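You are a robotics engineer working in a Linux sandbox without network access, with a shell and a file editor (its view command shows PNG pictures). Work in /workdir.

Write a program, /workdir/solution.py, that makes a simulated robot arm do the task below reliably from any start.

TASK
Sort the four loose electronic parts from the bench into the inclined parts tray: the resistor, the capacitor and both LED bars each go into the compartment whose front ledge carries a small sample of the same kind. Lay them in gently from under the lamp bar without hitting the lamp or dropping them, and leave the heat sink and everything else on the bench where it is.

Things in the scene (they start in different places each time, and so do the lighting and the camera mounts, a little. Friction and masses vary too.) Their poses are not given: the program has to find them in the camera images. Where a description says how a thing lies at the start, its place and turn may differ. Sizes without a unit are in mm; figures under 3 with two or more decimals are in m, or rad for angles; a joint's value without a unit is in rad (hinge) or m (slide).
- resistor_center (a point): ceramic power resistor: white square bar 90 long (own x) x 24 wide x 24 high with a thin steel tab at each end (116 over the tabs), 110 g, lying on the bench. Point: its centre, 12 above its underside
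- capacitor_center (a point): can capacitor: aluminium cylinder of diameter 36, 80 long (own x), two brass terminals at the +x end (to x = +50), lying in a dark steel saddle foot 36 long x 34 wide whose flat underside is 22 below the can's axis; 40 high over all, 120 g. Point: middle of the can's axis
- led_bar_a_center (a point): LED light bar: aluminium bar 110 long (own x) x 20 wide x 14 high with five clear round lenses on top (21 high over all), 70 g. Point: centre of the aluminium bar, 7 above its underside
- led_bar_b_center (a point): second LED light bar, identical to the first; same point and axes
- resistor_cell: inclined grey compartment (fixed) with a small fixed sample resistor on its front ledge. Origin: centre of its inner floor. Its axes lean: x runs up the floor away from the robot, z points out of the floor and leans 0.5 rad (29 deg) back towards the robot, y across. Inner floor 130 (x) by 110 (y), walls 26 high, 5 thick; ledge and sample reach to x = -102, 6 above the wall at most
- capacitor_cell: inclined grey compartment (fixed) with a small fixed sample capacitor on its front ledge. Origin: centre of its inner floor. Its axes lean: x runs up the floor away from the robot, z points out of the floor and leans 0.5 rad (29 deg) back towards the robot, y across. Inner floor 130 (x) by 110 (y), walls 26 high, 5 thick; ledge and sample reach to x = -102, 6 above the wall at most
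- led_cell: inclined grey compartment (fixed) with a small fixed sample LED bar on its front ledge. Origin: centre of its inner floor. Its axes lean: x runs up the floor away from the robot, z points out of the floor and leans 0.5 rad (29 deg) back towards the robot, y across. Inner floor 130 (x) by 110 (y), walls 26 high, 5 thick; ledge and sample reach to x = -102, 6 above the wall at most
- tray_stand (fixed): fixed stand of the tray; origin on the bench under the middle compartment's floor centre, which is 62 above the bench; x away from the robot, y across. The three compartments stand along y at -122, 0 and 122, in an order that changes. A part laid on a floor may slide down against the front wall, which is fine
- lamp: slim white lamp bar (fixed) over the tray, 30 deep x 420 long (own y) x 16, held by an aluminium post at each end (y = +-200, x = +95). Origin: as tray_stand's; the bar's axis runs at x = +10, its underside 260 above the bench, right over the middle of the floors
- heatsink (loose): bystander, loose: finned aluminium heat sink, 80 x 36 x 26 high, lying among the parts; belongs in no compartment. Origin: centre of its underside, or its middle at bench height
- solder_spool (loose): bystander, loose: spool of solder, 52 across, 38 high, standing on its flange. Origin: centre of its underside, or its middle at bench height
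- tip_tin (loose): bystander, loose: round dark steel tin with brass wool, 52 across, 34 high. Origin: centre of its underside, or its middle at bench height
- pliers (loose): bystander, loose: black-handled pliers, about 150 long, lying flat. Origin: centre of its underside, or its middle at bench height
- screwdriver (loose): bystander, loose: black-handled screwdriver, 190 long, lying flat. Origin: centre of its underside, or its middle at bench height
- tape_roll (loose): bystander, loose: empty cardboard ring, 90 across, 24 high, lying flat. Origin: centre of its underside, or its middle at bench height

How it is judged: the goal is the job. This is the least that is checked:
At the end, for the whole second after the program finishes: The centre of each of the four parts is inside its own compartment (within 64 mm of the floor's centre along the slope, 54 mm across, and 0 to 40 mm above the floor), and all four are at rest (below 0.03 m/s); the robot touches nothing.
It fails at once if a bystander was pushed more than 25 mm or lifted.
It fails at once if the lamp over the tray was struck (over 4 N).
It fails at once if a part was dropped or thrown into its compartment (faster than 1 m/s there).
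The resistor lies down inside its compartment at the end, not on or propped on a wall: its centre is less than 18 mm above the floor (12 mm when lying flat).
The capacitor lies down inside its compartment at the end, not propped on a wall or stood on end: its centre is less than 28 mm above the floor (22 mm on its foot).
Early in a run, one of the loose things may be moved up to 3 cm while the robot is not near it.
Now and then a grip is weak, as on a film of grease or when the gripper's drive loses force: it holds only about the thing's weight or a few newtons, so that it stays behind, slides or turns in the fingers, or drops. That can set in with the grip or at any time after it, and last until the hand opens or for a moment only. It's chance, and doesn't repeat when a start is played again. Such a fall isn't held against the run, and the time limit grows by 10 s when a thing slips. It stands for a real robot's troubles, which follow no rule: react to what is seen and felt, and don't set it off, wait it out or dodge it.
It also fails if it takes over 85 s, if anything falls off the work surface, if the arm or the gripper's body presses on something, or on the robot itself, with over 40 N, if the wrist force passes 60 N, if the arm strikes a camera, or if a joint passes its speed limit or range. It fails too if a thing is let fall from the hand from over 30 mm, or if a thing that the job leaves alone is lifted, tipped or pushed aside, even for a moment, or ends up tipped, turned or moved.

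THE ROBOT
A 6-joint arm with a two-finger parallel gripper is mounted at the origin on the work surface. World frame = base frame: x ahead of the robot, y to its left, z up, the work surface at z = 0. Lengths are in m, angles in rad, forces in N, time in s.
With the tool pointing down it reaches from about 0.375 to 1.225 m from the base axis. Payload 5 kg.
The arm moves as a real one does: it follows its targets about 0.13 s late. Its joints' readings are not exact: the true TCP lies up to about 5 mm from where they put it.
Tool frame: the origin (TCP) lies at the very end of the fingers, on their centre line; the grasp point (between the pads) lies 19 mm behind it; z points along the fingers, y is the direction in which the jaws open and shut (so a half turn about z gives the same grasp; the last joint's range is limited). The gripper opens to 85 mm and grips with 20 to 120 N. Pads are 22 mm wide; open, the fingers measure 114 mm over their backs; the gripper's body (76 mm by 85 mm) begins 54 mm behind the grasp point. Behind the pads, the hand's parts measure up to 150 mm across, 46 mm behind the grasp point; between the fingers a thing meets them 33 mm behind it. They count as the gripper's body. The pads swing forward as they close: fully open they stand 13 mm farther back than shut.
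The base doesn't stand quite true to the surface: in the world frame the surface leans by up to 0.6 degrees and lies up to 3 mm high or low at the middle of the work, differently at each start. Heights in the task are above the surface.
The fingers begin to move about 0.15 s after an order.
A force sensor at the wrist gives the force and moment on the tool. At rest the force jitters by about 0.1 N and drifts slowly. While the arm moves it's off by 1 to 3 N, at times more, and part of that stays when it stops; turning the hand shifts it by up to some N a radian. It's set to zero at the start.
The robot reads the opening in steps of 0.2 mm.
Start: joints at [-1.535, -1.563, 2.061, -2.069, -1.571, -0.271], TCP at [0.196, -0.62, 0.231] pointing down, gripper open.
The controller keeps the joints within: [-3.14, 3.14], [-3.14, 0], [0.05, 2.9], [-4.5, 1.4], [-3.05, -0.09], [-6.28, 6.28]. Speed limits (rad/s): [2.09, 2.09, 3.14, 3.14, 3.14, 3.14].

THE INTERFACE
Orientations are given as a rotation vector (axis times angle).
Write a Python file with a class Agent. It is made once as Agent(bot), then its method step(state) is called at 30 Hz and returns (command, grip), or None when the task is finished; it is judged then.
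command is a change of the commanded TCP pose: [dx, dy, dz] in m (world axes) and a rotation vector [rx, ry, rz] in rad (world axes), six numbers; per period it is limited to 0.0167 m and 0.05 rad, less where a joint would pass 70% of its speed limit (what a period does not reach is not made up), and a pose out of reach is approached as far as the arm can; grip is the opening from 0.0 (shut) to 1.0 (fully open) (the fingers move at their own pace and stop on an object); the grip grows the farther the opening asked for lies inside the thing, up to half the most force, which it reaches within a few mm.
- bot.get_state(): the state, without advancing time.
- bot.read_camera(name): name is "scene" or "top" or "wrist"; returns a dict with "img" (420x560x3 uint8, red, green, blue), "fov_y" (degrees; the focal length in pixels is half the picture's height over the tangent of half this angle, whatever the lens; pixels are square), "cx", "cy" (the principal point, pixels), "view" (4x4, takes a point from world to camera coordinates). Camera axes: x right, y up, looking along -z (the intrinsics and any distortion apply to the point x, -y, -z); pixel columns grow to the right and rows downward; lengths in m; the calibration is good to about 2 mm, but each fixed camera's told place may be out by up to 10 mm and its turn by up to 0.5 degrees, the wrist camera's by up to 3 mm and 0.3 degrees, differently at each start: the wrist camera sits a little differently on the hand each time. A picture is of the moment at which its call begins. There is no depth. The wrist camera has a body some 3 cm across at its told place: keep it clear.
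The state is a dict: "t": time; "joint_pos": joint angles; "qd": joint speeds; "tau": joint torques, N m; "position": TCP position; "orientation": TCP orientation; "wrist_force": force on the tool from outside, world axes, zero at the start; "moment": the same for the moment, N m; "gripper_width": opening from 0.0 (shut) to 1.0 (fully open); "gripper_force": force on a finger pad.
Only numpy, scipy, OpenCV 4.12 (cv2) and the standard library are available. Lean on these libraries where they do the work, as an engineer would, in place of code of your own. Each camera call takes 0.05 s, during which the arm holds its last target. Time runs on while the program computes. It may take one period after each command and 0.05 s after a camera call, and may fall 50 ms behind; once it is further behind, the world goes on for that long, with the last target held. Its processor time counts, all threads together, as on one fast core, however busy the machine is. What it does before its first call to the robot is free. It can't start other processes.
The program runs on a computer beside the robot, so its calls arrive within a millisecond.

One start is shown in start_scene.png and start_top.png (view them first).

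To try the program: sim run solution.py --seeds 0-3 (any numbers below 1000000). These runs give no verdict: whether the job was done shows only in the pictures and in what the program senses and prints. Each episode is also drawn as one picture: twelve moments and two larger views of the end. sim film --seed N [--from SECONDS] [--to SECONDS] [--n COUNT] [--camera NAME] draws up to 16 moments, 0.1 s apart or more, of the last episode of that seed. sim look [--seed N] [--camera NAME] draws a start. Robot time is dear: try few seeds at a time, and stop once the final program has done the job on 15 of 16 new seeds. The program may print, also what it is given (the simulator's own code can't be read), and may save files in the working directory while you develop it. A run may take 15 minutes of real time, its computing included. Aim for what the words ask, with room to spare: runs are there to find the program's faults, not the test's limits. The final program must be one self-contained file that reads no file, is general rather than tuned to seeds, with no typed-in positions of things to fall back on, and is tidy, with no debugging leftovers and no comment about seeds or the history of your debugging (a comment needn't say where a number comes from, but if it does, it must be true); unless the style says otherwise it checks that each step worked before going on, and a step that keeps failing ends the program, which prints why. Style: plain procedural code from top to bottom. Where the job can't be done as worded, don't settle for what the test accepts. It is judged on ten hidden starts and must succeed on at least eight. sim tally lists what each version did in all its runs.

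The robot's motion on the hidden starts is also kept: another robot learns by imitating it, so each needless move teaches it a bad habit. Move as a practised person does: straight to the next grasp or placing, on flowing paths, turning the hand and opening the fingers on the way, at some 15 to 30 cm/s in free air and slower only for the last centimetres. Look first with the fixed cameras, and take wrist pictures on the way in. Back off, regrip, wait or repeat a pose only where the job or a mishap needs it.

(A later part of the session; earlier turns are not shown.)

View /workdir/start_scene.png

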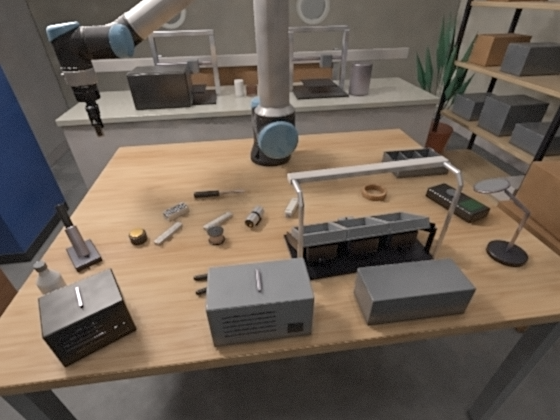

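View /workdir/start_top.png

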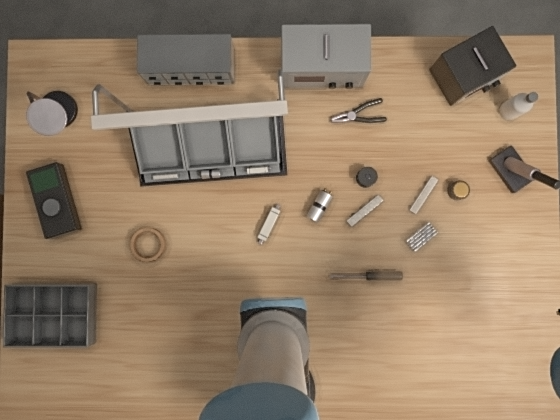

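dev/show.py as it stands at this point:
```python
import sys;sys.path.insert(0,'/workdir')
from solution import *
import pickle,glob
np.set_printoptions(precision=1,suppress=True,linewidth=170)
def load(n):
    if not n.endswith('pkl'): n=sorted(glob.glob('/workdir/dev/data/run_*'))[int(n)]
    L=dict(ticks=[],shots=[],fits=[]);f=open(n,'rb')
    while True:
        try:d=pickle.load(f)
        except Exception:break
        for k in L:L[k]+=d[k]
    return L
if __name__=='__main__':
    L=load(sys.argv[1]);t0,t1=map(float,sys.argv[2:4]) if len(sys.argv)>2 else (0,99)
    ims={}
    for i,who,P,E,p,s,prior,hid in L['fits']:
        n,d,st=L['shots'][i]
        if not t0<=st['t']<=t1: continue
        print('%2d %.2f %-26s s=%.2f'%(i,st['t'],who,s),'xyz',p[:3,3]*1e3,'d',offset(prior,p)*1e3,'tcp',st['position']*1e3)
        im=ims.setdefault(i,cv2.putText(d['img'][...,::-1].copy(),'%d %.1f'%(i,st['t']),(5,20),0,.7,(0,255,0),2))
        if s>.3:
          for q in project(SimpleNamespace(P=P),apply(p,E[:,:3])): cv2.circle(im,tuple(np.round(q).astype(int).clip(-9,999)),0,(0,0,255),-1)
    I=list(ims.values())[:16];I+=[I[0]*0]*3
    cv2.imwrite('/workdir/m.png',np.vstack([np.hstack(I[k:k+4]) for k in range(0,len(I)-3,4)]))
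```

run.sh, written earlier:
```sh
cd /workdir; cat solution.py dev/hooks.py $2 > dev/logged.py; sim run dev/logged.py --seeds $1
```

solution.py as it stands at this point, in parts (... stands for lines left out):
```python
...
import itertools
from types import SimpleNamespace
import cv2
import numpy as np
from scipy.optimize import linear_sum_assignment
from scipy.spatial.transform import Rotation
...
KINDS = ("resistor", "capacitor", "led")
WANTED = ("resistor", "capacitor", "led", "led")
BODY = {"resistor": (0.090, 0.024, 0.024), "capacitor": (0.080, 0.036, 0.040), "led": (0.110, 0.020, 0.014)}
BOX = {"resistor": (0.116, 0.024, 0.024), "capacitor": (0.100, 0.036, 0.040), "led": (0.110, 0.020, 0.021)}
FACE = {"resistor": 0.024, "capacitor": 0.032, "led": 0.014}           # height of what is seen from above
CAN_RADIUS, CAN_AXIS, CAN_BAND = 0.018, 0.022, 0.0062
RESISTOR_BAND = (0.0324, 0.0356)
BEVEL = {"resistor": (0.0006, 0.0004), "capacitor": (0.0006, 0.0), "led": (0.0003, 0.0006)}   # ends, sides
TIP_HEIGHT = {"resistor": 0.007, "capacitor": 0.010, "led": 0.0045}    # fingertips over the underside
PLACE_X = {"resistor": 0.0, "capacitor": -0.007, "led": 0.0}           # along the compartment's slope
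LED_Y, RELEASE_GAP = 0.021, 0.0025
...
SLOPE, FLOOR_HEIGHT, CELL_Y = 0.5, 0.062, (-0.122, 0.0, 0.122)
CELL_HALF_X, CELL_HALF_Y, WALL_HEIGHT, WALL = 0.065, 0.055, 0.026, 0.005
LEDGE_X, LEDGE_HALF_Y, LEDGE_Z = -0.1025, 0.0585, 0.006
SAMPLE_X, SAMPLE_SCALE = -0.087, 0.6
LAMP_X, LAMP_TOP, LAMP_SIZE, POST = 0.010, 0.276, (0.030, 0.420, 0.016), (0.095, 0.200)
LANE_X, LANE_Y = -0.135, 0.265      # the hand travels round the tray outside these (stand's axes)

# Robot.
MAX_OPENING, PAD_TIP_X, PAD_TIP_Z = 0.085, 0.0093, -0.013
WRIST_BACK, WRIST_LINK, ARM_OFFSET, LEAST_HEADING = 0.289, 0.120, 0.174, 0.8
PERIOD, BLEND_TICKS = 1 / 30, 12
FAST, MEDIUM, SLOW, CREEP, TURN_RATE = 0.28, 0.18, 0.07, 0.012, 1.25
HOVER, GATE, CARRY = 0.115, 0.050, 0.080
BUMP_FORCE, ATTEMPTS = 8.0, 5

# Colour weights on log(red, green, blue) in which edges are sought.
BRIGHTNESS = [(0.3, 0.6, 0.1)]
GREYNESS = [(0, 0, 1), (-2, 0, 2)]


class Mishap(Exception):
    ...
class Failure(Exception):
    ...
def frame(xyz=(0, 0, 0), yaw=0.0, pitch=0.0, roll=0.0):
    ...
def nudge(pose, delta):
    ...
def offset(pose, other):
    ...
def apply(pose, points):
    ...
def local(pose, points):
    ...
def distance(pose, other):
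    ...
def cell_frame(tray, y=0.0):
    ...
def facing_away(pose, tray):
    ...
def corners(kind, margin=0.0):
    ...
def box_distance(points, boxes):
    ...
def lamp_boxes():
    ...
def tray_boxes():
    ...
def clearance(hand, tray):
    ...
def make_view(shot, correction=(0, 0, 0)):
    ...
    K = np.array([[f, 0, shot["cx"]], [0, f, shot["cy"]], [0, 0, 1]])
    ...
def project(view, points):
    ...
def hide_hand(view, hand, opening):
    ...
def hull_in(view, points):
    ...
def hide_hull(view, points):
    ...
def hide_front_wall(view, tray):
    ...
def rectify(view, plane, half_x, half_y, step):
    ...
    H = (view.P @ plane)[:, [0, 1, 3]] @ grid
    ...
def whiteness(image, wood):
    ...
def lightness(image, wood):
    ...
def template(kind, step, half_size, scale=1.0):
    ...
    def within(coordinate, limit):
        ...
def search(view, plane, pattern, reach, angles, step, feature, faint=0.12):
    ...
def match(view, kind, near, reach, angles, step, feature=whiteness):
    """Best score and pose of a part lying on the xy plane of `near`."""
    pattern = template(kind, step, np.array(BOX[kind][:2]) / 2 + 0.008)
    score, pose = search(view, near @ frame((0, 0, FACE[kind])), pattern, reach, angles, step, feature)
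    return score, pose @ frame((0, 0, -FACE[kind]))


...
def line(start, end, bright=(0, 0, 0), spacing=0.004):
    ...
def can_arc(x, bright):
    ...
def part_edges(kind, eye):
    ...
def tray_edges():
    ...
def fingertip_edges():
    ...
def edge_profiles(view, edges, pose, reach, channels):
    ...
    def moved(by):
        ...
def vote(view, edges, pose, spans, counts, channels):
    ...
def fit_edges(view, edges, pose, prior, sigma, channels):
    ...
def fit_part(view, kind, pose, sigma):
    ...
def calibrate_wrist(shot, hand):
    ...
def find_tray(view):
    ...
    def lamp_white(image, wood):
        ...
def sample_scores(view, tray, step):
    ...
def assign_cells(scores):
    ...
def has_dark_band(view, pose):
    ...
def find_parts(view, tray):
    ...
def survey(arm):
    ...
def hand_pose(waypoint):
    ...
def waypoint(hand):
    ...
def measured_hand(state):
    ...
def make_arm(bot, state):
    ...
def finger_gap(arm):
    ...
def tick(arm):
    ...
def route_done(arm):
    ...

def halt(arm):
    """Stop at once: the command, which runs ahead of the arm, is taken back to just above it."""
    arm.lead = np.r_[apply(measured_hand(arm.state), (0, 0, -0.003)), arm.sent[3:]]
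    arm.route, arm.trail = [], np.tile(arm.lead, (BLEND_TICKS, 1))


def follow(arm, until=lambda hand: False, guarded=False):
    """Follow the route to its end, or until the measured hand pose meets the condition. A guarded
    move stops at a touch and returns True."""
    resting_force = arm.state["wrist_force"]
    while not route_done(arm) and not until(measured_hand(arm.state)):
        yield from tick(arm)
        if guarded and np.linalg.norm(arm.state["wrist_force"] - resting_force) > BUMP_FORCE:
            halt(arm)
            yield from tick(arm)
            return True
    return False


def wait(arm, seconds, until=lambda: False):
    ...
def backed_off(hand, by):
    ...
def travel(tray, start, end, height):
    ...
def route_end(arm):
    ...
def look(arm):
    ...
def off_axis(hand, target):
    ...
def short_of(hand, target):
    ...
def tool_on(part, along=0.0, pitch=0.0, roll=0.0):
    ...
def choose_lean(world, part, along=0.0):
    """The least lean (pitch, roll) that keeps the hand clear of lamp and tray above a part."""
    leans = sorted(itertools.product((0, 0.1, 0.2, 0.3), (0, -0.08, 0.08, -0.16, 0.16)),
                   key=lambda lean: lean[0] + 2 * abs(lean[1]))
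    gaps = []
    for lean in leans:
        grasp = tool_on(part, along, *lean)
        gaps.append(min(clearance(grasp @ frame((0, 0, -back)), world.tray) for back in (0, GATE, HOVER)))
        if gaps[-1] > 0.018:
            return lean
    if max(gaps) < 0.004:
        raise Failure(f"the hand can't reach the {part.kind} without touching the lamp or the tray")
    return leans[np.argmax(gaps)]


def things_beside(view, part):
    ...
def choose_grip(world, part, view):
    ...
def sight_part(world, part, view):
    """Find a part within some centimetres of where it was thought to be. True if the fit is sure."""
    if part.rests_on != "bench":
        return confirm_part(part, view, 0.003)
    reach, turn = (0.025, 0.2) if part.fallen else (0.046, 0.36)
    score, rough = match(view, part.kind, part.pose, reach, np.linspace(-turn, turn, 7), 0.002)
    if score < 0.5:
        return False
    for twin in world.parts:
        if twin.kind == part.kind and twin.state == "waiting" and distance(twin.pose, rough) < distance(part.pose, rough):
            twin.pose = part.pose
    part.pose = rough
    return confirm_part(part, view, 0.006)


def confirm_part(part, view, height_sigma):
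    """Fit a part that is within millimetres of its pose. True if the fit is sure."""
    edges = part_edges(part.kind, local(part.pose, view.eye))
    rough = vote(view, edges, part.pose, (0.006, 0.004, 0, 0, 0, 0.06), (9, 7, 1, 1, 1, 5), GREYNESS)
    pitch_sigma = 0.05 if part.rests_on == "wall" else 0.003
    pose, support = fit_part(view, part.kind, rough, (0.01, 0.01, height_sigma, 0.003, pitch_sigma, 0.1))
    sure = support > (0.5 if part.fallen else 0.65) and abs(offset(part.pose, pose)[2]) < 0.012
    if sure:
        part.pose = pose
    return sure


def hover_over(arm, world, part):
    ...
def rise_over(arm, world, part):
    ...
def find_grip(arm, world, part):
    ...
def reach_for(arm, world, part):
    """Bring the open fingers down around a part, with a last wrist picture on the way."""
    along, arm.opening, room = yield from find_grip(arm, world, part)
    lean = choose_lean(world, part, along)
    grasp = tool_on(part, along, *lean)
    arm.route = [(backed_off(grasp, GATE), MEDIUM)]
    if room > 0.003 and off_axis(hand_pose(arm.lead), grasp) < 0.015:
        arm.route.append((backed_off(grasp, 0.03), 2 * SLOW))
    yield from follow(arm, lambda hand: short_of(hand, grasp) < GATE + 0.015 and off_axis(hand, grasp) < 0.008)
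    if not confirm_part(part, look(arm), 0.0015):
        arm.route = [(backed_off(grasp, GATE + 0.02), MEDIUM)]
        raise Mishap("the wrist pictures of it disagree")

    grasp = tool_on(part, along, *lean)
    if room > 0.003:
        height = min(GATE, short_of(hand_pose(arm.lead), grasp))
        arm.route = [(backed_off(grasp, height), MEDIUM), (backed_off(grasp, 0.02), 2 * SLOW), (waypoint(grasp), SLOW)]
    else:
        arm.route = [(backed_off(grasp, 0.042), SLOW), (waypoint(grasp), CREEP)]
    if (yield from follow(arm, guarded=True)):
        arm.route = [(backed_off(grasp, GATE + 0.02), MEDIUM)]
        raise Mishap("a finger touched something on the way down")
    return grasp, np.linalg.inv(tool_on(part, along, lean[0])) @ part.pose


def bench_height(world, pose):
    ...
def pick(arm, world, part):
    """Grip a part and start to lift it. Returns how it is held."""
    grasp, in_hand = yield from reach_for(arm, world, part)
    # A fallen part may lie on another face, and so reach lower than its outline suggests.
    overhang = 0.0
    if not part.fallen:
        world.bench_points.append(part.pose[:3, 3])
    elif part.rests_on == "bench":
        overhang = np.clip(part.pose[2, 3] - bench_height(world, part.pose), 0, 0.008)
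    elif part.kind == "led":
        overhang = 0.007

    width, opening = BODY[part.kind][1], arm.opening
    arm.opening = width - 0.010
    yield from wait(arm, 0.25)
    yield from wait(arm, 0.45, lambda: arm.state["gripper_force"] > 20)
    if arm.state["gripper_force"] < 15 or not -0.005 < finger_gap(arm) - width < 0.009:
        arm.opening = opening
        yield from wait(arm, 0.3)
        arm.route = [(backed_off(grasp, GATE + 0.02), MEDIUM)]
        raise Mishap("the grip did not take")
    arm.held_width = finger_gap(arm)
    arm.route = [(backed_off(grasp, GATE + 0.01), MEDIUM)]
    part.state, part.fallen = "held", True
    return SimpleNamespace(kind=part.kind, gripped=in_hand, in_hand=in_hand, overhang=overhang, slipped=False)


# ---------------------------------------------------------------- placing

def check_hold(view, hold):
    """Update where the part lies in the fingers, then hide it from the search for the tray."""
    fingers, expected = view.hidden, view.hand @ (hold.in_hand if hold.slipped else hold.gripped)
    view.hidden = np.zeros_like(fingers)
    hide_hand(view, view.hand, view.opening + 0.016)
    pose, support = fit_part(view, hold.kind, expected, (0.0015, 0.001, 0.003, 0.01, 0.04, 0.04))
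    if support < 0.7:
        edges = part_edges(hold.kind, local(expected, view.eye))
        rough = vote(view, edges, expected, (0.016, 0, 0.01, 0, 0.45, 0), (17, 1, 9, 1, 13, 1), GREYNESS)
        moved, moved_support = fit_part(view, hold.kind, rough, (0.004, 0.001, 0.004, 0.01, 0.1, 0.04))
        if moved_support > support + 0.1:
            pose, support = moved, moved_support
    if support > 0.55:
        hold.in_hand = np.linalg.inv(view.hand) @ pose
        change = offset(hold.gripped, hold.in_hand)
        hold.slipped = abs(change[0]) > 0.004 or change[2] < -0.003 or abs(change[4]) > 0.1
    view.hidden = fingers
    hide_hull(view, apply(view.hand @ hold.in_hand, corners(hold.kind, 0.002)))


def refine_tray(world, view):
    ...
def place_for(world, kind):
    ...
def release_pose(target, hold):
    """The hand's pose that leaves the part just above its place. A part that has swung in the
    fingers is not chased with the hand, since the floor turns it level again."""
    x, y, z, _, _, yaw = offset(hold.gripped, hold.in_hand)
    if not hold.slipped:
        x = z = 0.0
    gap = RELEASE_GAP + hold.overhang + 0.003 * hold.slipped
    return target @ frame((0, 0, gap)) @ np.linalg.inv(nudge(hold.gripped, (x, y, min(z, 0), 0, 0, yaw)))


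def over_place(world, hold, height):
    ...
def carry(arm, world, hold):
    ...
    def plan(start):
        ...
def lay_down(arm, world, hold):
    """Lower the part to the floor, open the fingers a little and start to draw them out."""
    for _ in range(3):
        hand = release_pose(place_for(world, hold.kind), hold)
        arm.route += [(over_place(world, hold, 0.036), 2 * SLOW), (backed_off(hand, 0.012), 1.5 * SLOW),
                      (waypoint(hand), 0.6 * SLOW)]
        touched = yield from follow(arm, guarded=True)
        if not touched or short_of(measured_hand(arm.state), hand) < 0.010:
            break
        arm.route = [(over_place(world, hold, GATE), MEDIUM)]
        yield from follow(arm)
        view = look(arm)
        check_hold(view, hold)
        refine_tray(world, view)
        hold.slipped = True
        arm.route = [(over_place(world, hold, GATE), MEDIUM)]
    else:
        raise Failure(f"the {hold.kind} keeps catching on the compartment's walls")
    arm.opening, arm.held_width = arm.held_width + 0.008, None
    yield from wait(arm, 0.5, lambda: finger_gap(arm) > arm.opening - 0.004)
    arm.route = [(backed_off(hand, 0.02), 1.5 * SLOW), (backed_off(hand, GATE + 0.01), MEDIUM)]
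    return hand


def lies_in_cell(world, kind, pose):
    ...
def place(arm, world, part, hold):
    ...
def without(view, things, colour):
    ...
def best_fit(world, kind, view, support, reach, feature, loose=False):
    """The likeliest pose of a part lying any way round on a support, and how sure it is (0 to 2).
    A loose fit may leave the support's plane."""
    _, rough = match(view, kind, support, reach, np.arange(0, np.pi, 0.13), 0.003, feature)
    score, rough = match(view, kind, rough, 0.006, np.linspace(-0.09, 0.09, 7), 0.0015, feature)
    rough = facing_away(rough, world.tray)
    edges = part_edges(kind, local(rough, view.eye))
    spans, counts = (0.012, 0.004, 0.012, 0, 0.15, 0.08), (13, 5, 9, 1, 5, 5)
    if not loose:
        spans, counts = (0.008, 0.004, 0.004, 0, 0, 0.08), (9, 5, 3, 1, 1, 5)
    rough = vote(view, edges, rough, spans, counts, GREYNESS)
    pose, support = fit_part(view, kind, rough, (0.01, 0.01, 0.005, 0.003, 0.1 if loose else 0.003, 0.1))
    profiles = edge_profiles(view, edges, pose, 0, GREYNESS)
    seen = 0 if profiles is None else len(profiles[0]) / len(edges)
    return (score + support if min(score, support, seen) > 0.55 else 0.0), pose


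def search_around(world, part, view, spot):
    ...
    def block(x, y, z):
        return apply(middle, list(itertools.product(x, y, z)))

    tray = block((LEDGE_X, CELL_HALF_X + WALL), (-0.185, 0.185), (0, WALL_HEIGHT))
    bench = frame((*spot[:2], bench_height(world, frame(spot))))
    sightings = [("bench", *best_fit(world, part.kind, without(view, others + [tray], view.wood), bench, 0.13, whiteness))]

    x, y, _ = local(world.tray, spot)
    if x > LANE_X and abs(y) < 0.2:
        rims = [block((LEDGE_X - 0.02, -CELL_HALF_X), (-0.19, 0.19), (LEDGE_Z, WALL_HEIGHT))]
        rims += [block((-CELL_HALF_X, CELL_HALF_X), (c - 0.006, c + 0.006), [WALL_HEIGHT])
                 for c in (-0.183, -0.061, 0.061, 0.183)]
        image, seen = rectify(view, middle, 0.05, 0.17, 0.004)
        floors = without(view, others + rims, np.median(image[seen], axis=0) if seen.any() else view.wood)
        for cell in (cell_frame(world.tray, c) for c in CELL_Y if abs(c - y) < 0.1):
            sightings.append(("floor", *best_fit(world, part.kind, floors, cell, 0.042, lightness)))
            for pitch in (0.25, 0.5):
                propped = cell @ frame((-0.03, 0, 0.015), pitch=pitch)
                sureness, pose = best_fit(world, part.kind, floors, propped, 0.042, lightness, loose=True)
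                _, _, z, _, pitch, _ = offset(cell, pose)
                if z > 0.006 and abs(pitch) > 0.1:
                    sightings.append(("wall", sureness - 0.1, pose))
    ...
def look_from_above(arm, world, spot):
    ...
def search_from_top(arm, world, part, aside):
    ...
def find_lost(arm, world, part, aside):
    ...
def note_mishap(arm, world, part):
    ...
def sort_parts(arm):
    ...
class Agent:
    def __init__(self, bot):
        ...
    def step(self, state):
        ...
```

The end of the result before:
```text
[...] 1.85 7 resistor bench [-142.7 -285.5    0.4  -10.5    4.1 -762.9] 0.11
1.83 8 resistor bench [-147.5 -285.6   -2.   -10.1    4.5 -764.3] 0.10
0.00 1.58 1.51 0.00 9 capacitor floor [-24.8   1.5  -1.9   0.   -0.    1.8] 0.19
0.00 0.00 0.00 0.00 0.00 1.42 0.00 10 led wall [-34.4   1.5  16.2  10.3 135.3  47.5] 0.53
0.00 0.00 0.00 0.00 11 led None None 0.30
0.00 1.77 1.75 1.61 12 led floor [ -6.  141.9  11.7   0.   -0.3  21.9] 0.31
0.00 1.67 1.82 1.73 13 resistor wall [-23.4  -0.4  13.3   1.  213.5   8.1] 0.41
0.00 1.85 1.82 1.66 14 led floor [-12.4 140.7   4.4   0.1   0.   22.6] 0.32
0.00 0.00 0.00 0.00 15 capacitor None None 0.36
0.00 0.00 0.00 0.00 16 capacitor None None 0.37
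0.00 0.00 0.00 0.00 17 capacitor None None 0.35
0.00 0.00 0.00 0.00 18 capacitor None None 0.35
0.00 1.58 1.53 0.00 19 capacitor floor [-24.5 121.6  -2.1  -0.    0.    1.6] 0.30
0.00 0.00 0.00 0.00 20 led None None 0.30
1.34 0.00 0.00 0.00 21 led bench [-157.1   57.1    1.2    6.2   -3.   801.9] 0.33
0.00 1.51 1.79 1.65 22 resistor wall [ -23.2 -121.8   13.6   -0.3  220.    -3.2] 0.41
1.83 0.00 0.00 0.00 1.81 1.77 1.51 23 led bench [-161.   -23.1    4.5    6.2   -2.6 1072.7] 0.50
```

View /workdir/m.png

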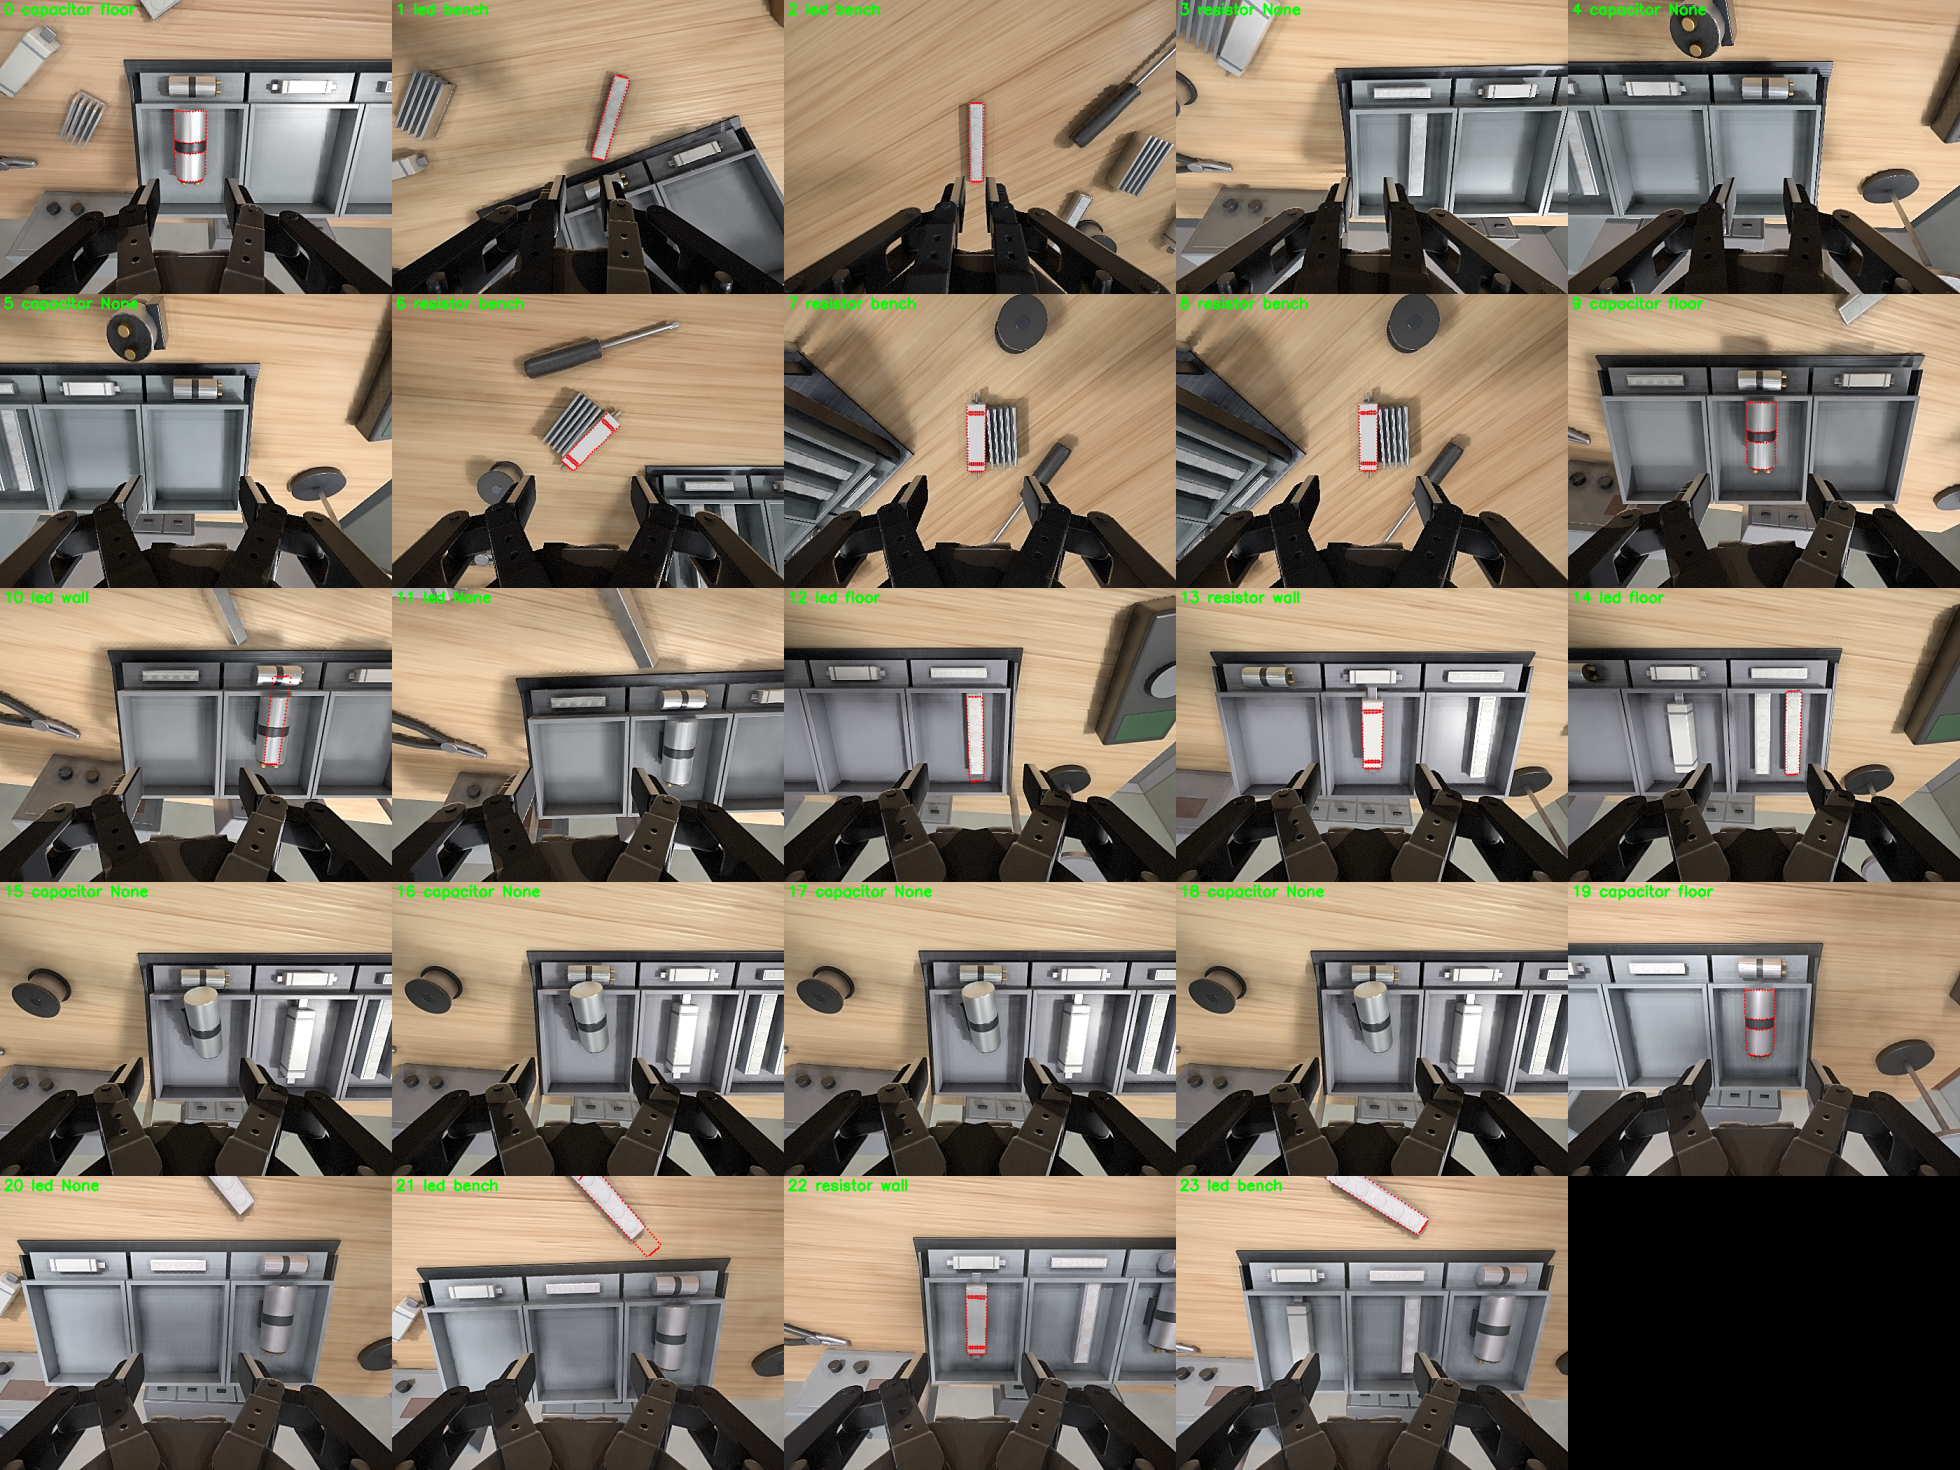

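```bash
cd /workdir; cat > dev/t10.py <<'E'
import sys;sys.path.insert(0,'/workdir/dev')
from show import *
L=load('dev/data/run_1799222050072.pkl');f=L['fits'][0];sh=offset(f[6],f[4])[:3]
tray=[f[4] for f in L['fits'] if f[1]=='refine_tray'][-1]@np.linalg.inv(cell_frame(np.eye(4)))
cell=cell_frame(tray,-.122)
for i in (28,30):
  _,d,st=L['shots'][i];H=measured_hand(st);v=make_view(d,H[:3,:3]@sh);hide_hand(v,H,st['gripper_width']*.085)
  for pitch in(.25,.4,.5,.6,.75):
    sc,r=match(v,'capacitor',cell@frame((-.03,0,.015),pitch=pitch),.042,np.arange(-.5,.5,.05),.002,lightness)
    E=part_edges('capacitor',local(r,v.eye));r2=vote(v,E,r,(0.012, 0.004, 0.012, 0, 0.15, 0.08), (13, 5, 9, 1, 5, 5),GREYNESS)
    p,s=fit_part(v,'capacitor',r2,(.01,.01,.005,.003,.1,.1))
    print(pitch,'%.2f %.2f'%(sc,s),offset(cell,r)*1e3,offset(cell,p)*1e3)
E
python3 dev/t10.py
```

```text
0.25 0.40 0.83 [-42.3   9.2  18.1  31.2 248.7 248.7] [-47.4   1.4  12.8 -15.1 450.7 169.9]
0.4 0.49 0.44 [ -2.   17.1   3.1  20.  399.7  98.7] [ -6.8  14.4   9.3  18.4 262.9  53. ]
0.5 0.50 0.37 [ -5.5  16.3   1.6  37.5 499.1 146.9] [-10.7  13.4  16.2  31.4 351.6  68.4]
0.6 0.46 0.38 [ -9.3  17.3   0.9  60.  598.  194. ] [ -7.9  18.   -5.6  47.  437.7  80. ]
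0.75 0.42 0.33 [-22.   16.5   7.5  75.  747.5 190.5] [-23.1  17.1  -0.8  68.4 664.8 146. ]
0.25 0.43 0.86 [-40.8   9.1  17.8  37.5 248.1 298.4] [-47.3   1.3  12.5 -24.1 451.6 171.8]
0.4 0.49 0.44 [ -0.7  16.9   2.6  30.  399.2 148. ] [  6.7  18.7  -8.8  23.4 184.1  34.8]
0.5 0.50 0.42 [ -5.   16.9   1.4  25.  499.6  97.9] [ -7.3  14.9  15.5  21.8 301.4  45.5]
0.6 0.47 0.44 [ -8.9  18.    0.5  45.  598.9 145.5] [ -4.5  19.2 -10.   37.7 412.2  67.5]
0.75 0.44 0.37 [-20.6  16.9   6.2  75.  747.5 190.5] [-14.2  18.9  -5.4  52.1 568.5  78.6]
```

```bash
cd /workdir; python3 - <<'E'
s=open('solution.py').read()
def rep(a,b):
    global s
    assert s.count(a)==1,a
    s=s.replace(a,b)
rep('''    pattern = template(kind, step, np.array(BOX[kind][:2]) / 2 + 0.008)
''','''    half_size = np.array(BOX[kind][:2]) / 2 + 0.008
    if kind == "capacitor" and feature is lightness:
        half_size = (0.03, 0.012)       # only its band stands out against the tray
    pattern = template(kind, step, half_size)
''')
rep('''    spans, counts = (0.012, 0.004, 0.012, 0, 0.15, 0.08), (13, 5, 9, 1, 5, 5)
    if not loose:
        spans, counts = (0.008, 0.004, 0.004, 0, 0, 0.08), (9, 5, 3, 1, 1, 5)
    rough = vote(view, edges, rough, spans, counts, GREYNESS)
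    pose, support = fit_part(view, kind, rough, (0.01, 0.01, 0.005, 0.003, 0.1 if loose else 0.003, 0.1))
''','''    if loose:
        rough = vote(view, edges, rough, (0.009, 0.008, 0.012, 0, 0.12, 0.15), (9, 9, 7, 1, 3, 7), GREYNESS)
        pose, support = fit_part(view, kind, rough, (0.01, 0.01, 0.005, 0.003, 0.1, 0.1))
    else:
        rough = vote(view, edges, rough, (0.008, 0.008, 0, 0, 0, 0.15), (9, 9, 1, 1, 1, 7), GREYNESS)
        height_sigma = 0.005 if feature is whiteness else 0.001
        pose, support = fit_part(view, kind, rough, (0.01, 0.01, height_sigma, 0.003, 0.003, 0.1))
''')
rep('''                _, _, z, _, pitch, _ = offset(cell, pose)
                if z > 0.006 and abs(pitch) > 0.1:
''','''                box = local(cell, apply(pose, corners(part.kind)))
                reaches_wall = (np.abs(box[:, :2]) > (CELL_HALF_X, CELL_HALF_Y)).any()
                if reaches_wall and box[:, 2].min() > -0.015 and local(cell, pose[:3, 3])[2] > 0.007:
''')
open('solution.py','w').write(s)
E
python3 dev/t9.py
```

```text
0.00 1.78 1.79 1.53 0 capacitor floor [ -25.2 -124.3   -0.5   -0.     0.4   -1.8] 0.21
1.93 1 led bench [-160.1   36.6    0.     2.7   13.7 -631. ] 0.03
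1.90 2 led bench [-313.5 -481.    -3.2    0.1    0.3 -573.2] 0.03
0.00 0.00 0.00 0.00 3 resistor None None 0.07
0.00 0.00 0.00 0.00 4 capacitor None None 0.22
0.00 0.00 0.00 0.00 5 capacitor None None 0.37
1.81 6 resistor bench [-141.5 -285.     0.2  -10.5    4.3 -763. ] 0.14
1.85 7 resistor bench [-142.7 -285.5    0.7  -10.5    4.  -763.2] 0.17
1.83 8 resistor bench [-147.4 -285.7   -1.7  -10.1    4.4 -764.5] 0.04
0.00 1.77 1.77 1.44 9 capacitor floor [-25.4   1.5  -0.2  -0.    0.1   2. ] 0.21
0.00 0.00 0.00 0.00 0.00 1.41 0.00 10 led wall [-32.1   1.9  15.3  11.5 213.8  78.5] 0.75
0.00 0.00 0.00 0.00 11 led None None 0.42
0.00 1.84 1.69 1.61 12 led floor [-10.3 141.4   0.3  -0.    0.   24.5] 0.30
0.00 0.00 1.82 1.59 13 resistor wall [-23.5  -0.4  13.6   1.  215.4   8.2] 0.40
0.00 1.85 1.82 1.65 14 led floor [-10.3 141.4   0.3   0.1   0.   24.4] 0.33
0.00 0.00 1.59 1.62 15 capacitor wall [ -49.4 -119.4   16.8   38.5  480.   145.8] 0.32
0.00 0.00 1.64 1.63 16 capacitor wall [ -46.9 -120.    11.     4.6  449.9  164.7] 0.29
0.00 0.00 1.68 1.71 17 capacitor wall [ -48.4 -119.3   14.5   40.8  470.9  150.8] 0.30
0.00 0.00 1.68 1.68 18 capacitor wall [ -49.1 -119.3   16.4   39.1  478.5  146.4] 0.30
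0.00 1.84 1.82 1.60 19 capacitor floor [-25.2 121.6  -0.2   0.    0.1   3. ] 0.29
0.00 0.00 0.00 0.00 20 led None None 0.32
1.34 0.00 0.00 0.00 21 led bench [-157.1   57.1    1.2    6.2   -3.   801.9] 0.33
0.00 1.41 1.79 1.69 22 resistor wall [ -23.3 -121.8   14.    -0.3  222.3   -3.1] 0.38
1.83 0.00 0.00 0.00 1.81 1.77 1.51 23 led bench [-160.3  -22.7    2.8    6.2   -2.7 1073.6] 0.48
```

```bash
cd /workdir; python3 - <<'E'
s=open('solution.py').read()
def rep(a,b):
    global s
    assert s.count(a)==1,a
    s=s.replace(a,b)
a=s.index('    if support < 0.7:\n        edges = part_edges(hold.kind');b=s.index('    view.hidden = fingers')
s=s[:a]+'''    if support < 0.6:
        pivot, needed = frame((0, 0, -0.005)), support + 0.12
        for swing in np.linspace(-1.0, 1.0, 11):
            rough = view.hand @ pivot @ frame(pitch=swing) @ np.linalg.inv(pivot) @ hold.gripped
            edges = part_edges(hold.kind, local(rough, view.eye))
            rough = vote(view, edges, rough, (0.012, 0, 0.008, 0, 0.08, 0), (13, 1, 7, 1, 3, 1), GREYNESS)
            moved, moved_support = fit_part(view, hold.kind, rough, (0.004, 0.001, 0.004, 0.01, 0.1, 0.04))
            if moved_support > needed:
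                pose, support, needed = moved, moved_support, moved_support
    if support > 0.55:
        hold.in_hand = np.linalg.inv(view.hand) @ pose
        shift, swing = slip_of(hold)[:3], slip_of(hold)[4]
        hold.slipped |= abs(shift[0]) > 0.004 or shift[2] < -0.003 or abs(swing) > 0.1
'''+s[b:]
rep('''def check_hold(''','''def slip_of(hold):
    """How the held part has moved since it was gripped: the shift of its spot between the pads, and
    its turn."""
    pads = frame(local(hold.gripped, (0, 0, -0.005)))
    return offset(hold.gripped @ pads, hold.in_hand @ pads)


def check_hold(''')
rep('''        shift, swing = slip_of(hold)[:3], slip_of(hold)[4]
        hold.slipped |= abs(shift[0]) > 0.004 or shift[2] < -0.003 or abs(swing) > 0.1''','''        x, _, z, _, swing, _ = slip_of(hold)
        hold.slipped |= abs(x) > 0.004 or z < -0.003 or abs(swing) > 0.1''')
rep('''    x, y, z, _, _, yaw = offset(hold.gripped, hold.in_hand)
    if not hold.slipped:''','''    x, _, z, _, _, yaw = slip_of(hold)
    if not hold.slipped:''')
rep('nudge(hold.gripped, (x, y, min(z, 0), 0, 0, yaw))','nudge(hold.gripped, (x, 0, min(z, 0), 0, 0, yaw))')
rep('''        arm.route += [(over_place(world, hold, 0.036), 2 * SLOW), (backed_off(hand, 0.012), 1.5 * SLOW),
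                      (waypoint(hand), 0.6 * SLOW)]
        touched = yield from follow(arm, guarded=True)
        if not touched or short_of(measured_hand(arm.state), hand) < 0.010:
            break
''','''        arm.route.append((over_place(world, hold, 0.036), 2 * SLOW))
        if hold.slipped:
            arm.route += [(over_place(world, hold, 0.012), 0.6 * SLOW), (waypoint(hand), 1.3 * CREEP)]
        else:
            arm.route += [(backed_off(hand, 0.012), 1.5 * SLOW), (waypoint(hand), 0.6 * SLOW)]
        touched = yield from follow(arm, limit=LEVELLING_FORCE if hold.slipped else BUMP_FORCE)
        low_enough = np.clip(short_of(hand_pose(over_place(world, hold, 0.010)), hand), 0.008, 0.02)
        if not touched or short_of(measured_hand(arm.state), hand) < low_enough:
            break
''')
rep('''def follow(arm, until=lambda hand: False, guarded=False):
    """Follow the route to its end, or until the measured hand pose meets the condition. A guarded
    move stops at a touch and returns True."""''','''def follow(arm, until=lambda hand: False, limit=np.inf):
    """Follow the route to its end, or until the measured hand pose meets the condition. Stops and
    returns True if the wrist force changes by more than the limit."""''')
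rep('if guarded and np.linalg.norm(arm.state["wrist_force"] - resting_force) > BUMP_FORCE:','if np.linalg.norm(arm.state["wrist_force"] - resting_force) > limit:')
rep('follow(arm, guarded=True)','follow(arm, limit=BUMP_FORCE)')
rep('BUMP_FORCE, ATTEMPTS = 8.0, 5','BUMP_FORCE, LEVELLING_FORCE, ATTEMPTS = 8.0, 22.0, 4')
rep('''    reach, turn = (0.025, 0.2) if part.fallen else (0.046, 0.36)
''','')
rep('part.pose, reach, np.linspace(-turn, turn, 7), 0.002)','part.pose, 0.046, np.linspace(-0.36, 0.36, 7), 0.002)')
rep('''    pitch_sigma = 0.05 if part.rests_on == "wall" else 0.003
''','''    pitch_sigma = 0.05 if part.rests_on == "wall" else 0.003
    if part.rests_on == "floor":
        height_sigma = 0.0005
''')
rep('''    elif part.kind == "led":
        overhang = 0.007''','''    elif part.rests_on == "wall":
        overhang = 0.007 if part.kind == "led" else 0.003''')
rep('(0, 0.1, 0.2, 0.3), (0, -0.08','(0, 0.1, 0.2, 0.3, 0.4), (0, -0.08')
open('solution.py','w').write(s)
E
cat > dev/s2.py <<'E'

_pl=place
def place(arm,world,part,hold):
    arm.dev=SimpleNamespace(part=part,t=arm.state['t'],first=not getattr(part,'dev',0),o=None,f=[],hold=hold)
    part.dev=1
    yield from _pl(arm,world,part,hold)
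_cg=choose_grip
def choose_grip(w,p,v):
    a,o,r=_cg(w,p,v); return (min(a,-.014) if not getattr(p,'dev',0) else a),o,r
_ch=check_hold
def check_hold(v,h):
    _ch(v,h); print('   dev: slip',h.kind,slip_of(h)*1e3,h.slipped)
def SABOTAGE(s,st,r):
    a=s.arm;d=getattr(a,'dev',None)
    if d is None or not d.first or not a.held_width: return r
    t=st['t']-d.t
    if t<.1: return r
    if d.o is None: d.o=BODY[d.part.kind][1]-.0012
    d.f.append(round(st['gripper_force'],1))
    if t<1.5:
        if t>.3 and st['gripper_force']>5: d.o+=min(.00012,st['gripper_force']*.000008)
        return r[0],d.o/.085
    if d.f[0]>=0: print('   dev: force',d.f[::3]); d.f[0]=-1
    return r
E
bash dev/run.sh 6 dev/s2.py
```

```text
seed 6: ran (58.22 s, 0.33 s of it while the program computed)
  peaks (forces smoothed over 0.04 s; joint_speed as a share of its limit): {'wrist_N': 11.17, 'joint_speed': 0.51}
  printed:
    /workdir/dev/data/run_1799222270412.pkl
       dev: slip resistor [ -0.5  -0.1   0.6   0.2 -13.3  -0. ] False
       dev: force [59.3, 59.3, 59.3, 39.9, 27.1, 17.9, 6.3, 0.0, 0.0, 0.0, 0.0, 0.0, 0.0, 0.0]
    6.1 s: resistor: it slipped out of the fingers
       dev: slip resistor [-0.   0.1 -3.4 -0.1 -2.9 -0.6] True
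       dev: slip resistor [ 0.4 -0.2 -4.4  0.   4.5  2.6] True
    23.1 s: resistor lies in its compartment
       dev: slip capacitor [-0.4 -0.1  0.6  0.3  3.7 -4.7] False
       dev: slip capacitor [-0.4 -0.1  0.6  0.3  3.7 -4.7] False
       dev: force [59.7, 59.7, 28.9, 28.1, 17.1, 9.8, 2.0, 0.0, 0.0, 0.0, 0.0, 0.0, 0.0]
    27.6 s: capacitor: it slipped out of the fingers
       dev: slip capacitor [-0.7 -0.   1.  -0.  -3.3  8.1] False
       dev: slip capacitor [-0.6 -0.   0.7  0.1  2.   3.8] False
    33.6 s: capacitor lies in its compartment
       dev: slip led [ -0.5   0.   -3.7   0.  -26.7  -4.2] True
       dev: slip led [ -0.5   0.   -3.7   0.  -26.7  -4.2] True
       dev: force [59.2, 8.2, 29.7, 22.8, 15.7, 10.5, 4.1, 0.0, 0.0, 0.0, 0.0, 0.0, 0.0]
    38.9 s: led: it slipped out of the fingers
       dev: slip led [ 0.   0.1 -1.2 -0.1 -6.7  1.3] False
       dev: slip led [  0.2   0.   -0.3  -0.2 -10.   -0.7] False
    45.0 s: led lies in its compartment
       dev: slip led [-0.1 -0.1 -0.4  0.3 -7.5 -1.2] False
       dev: force [60.3, 60.2, 33.6, 32.9, 27.0, 11.8, 5.6, 0.0, 0.0, 0.0, 0.0, 0.0, 0.0, 0.0]
       dev: slip led [ -5.3   0.3   3.7  18.7 719.4  53.9] True
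    50.1 s: led: it slipped out of the fingers
       dev: slip led [ 0.3  0.1 -1.1 -0.2  0.1  3.2] False
       dev: slip led [ 0.   0.   1.  -0.3  1.6 12.9] False
    56.5 s: led lies in its compartment
seed 6 drawn, picture: /workdir/pics/film_17_6.png
1 run
```

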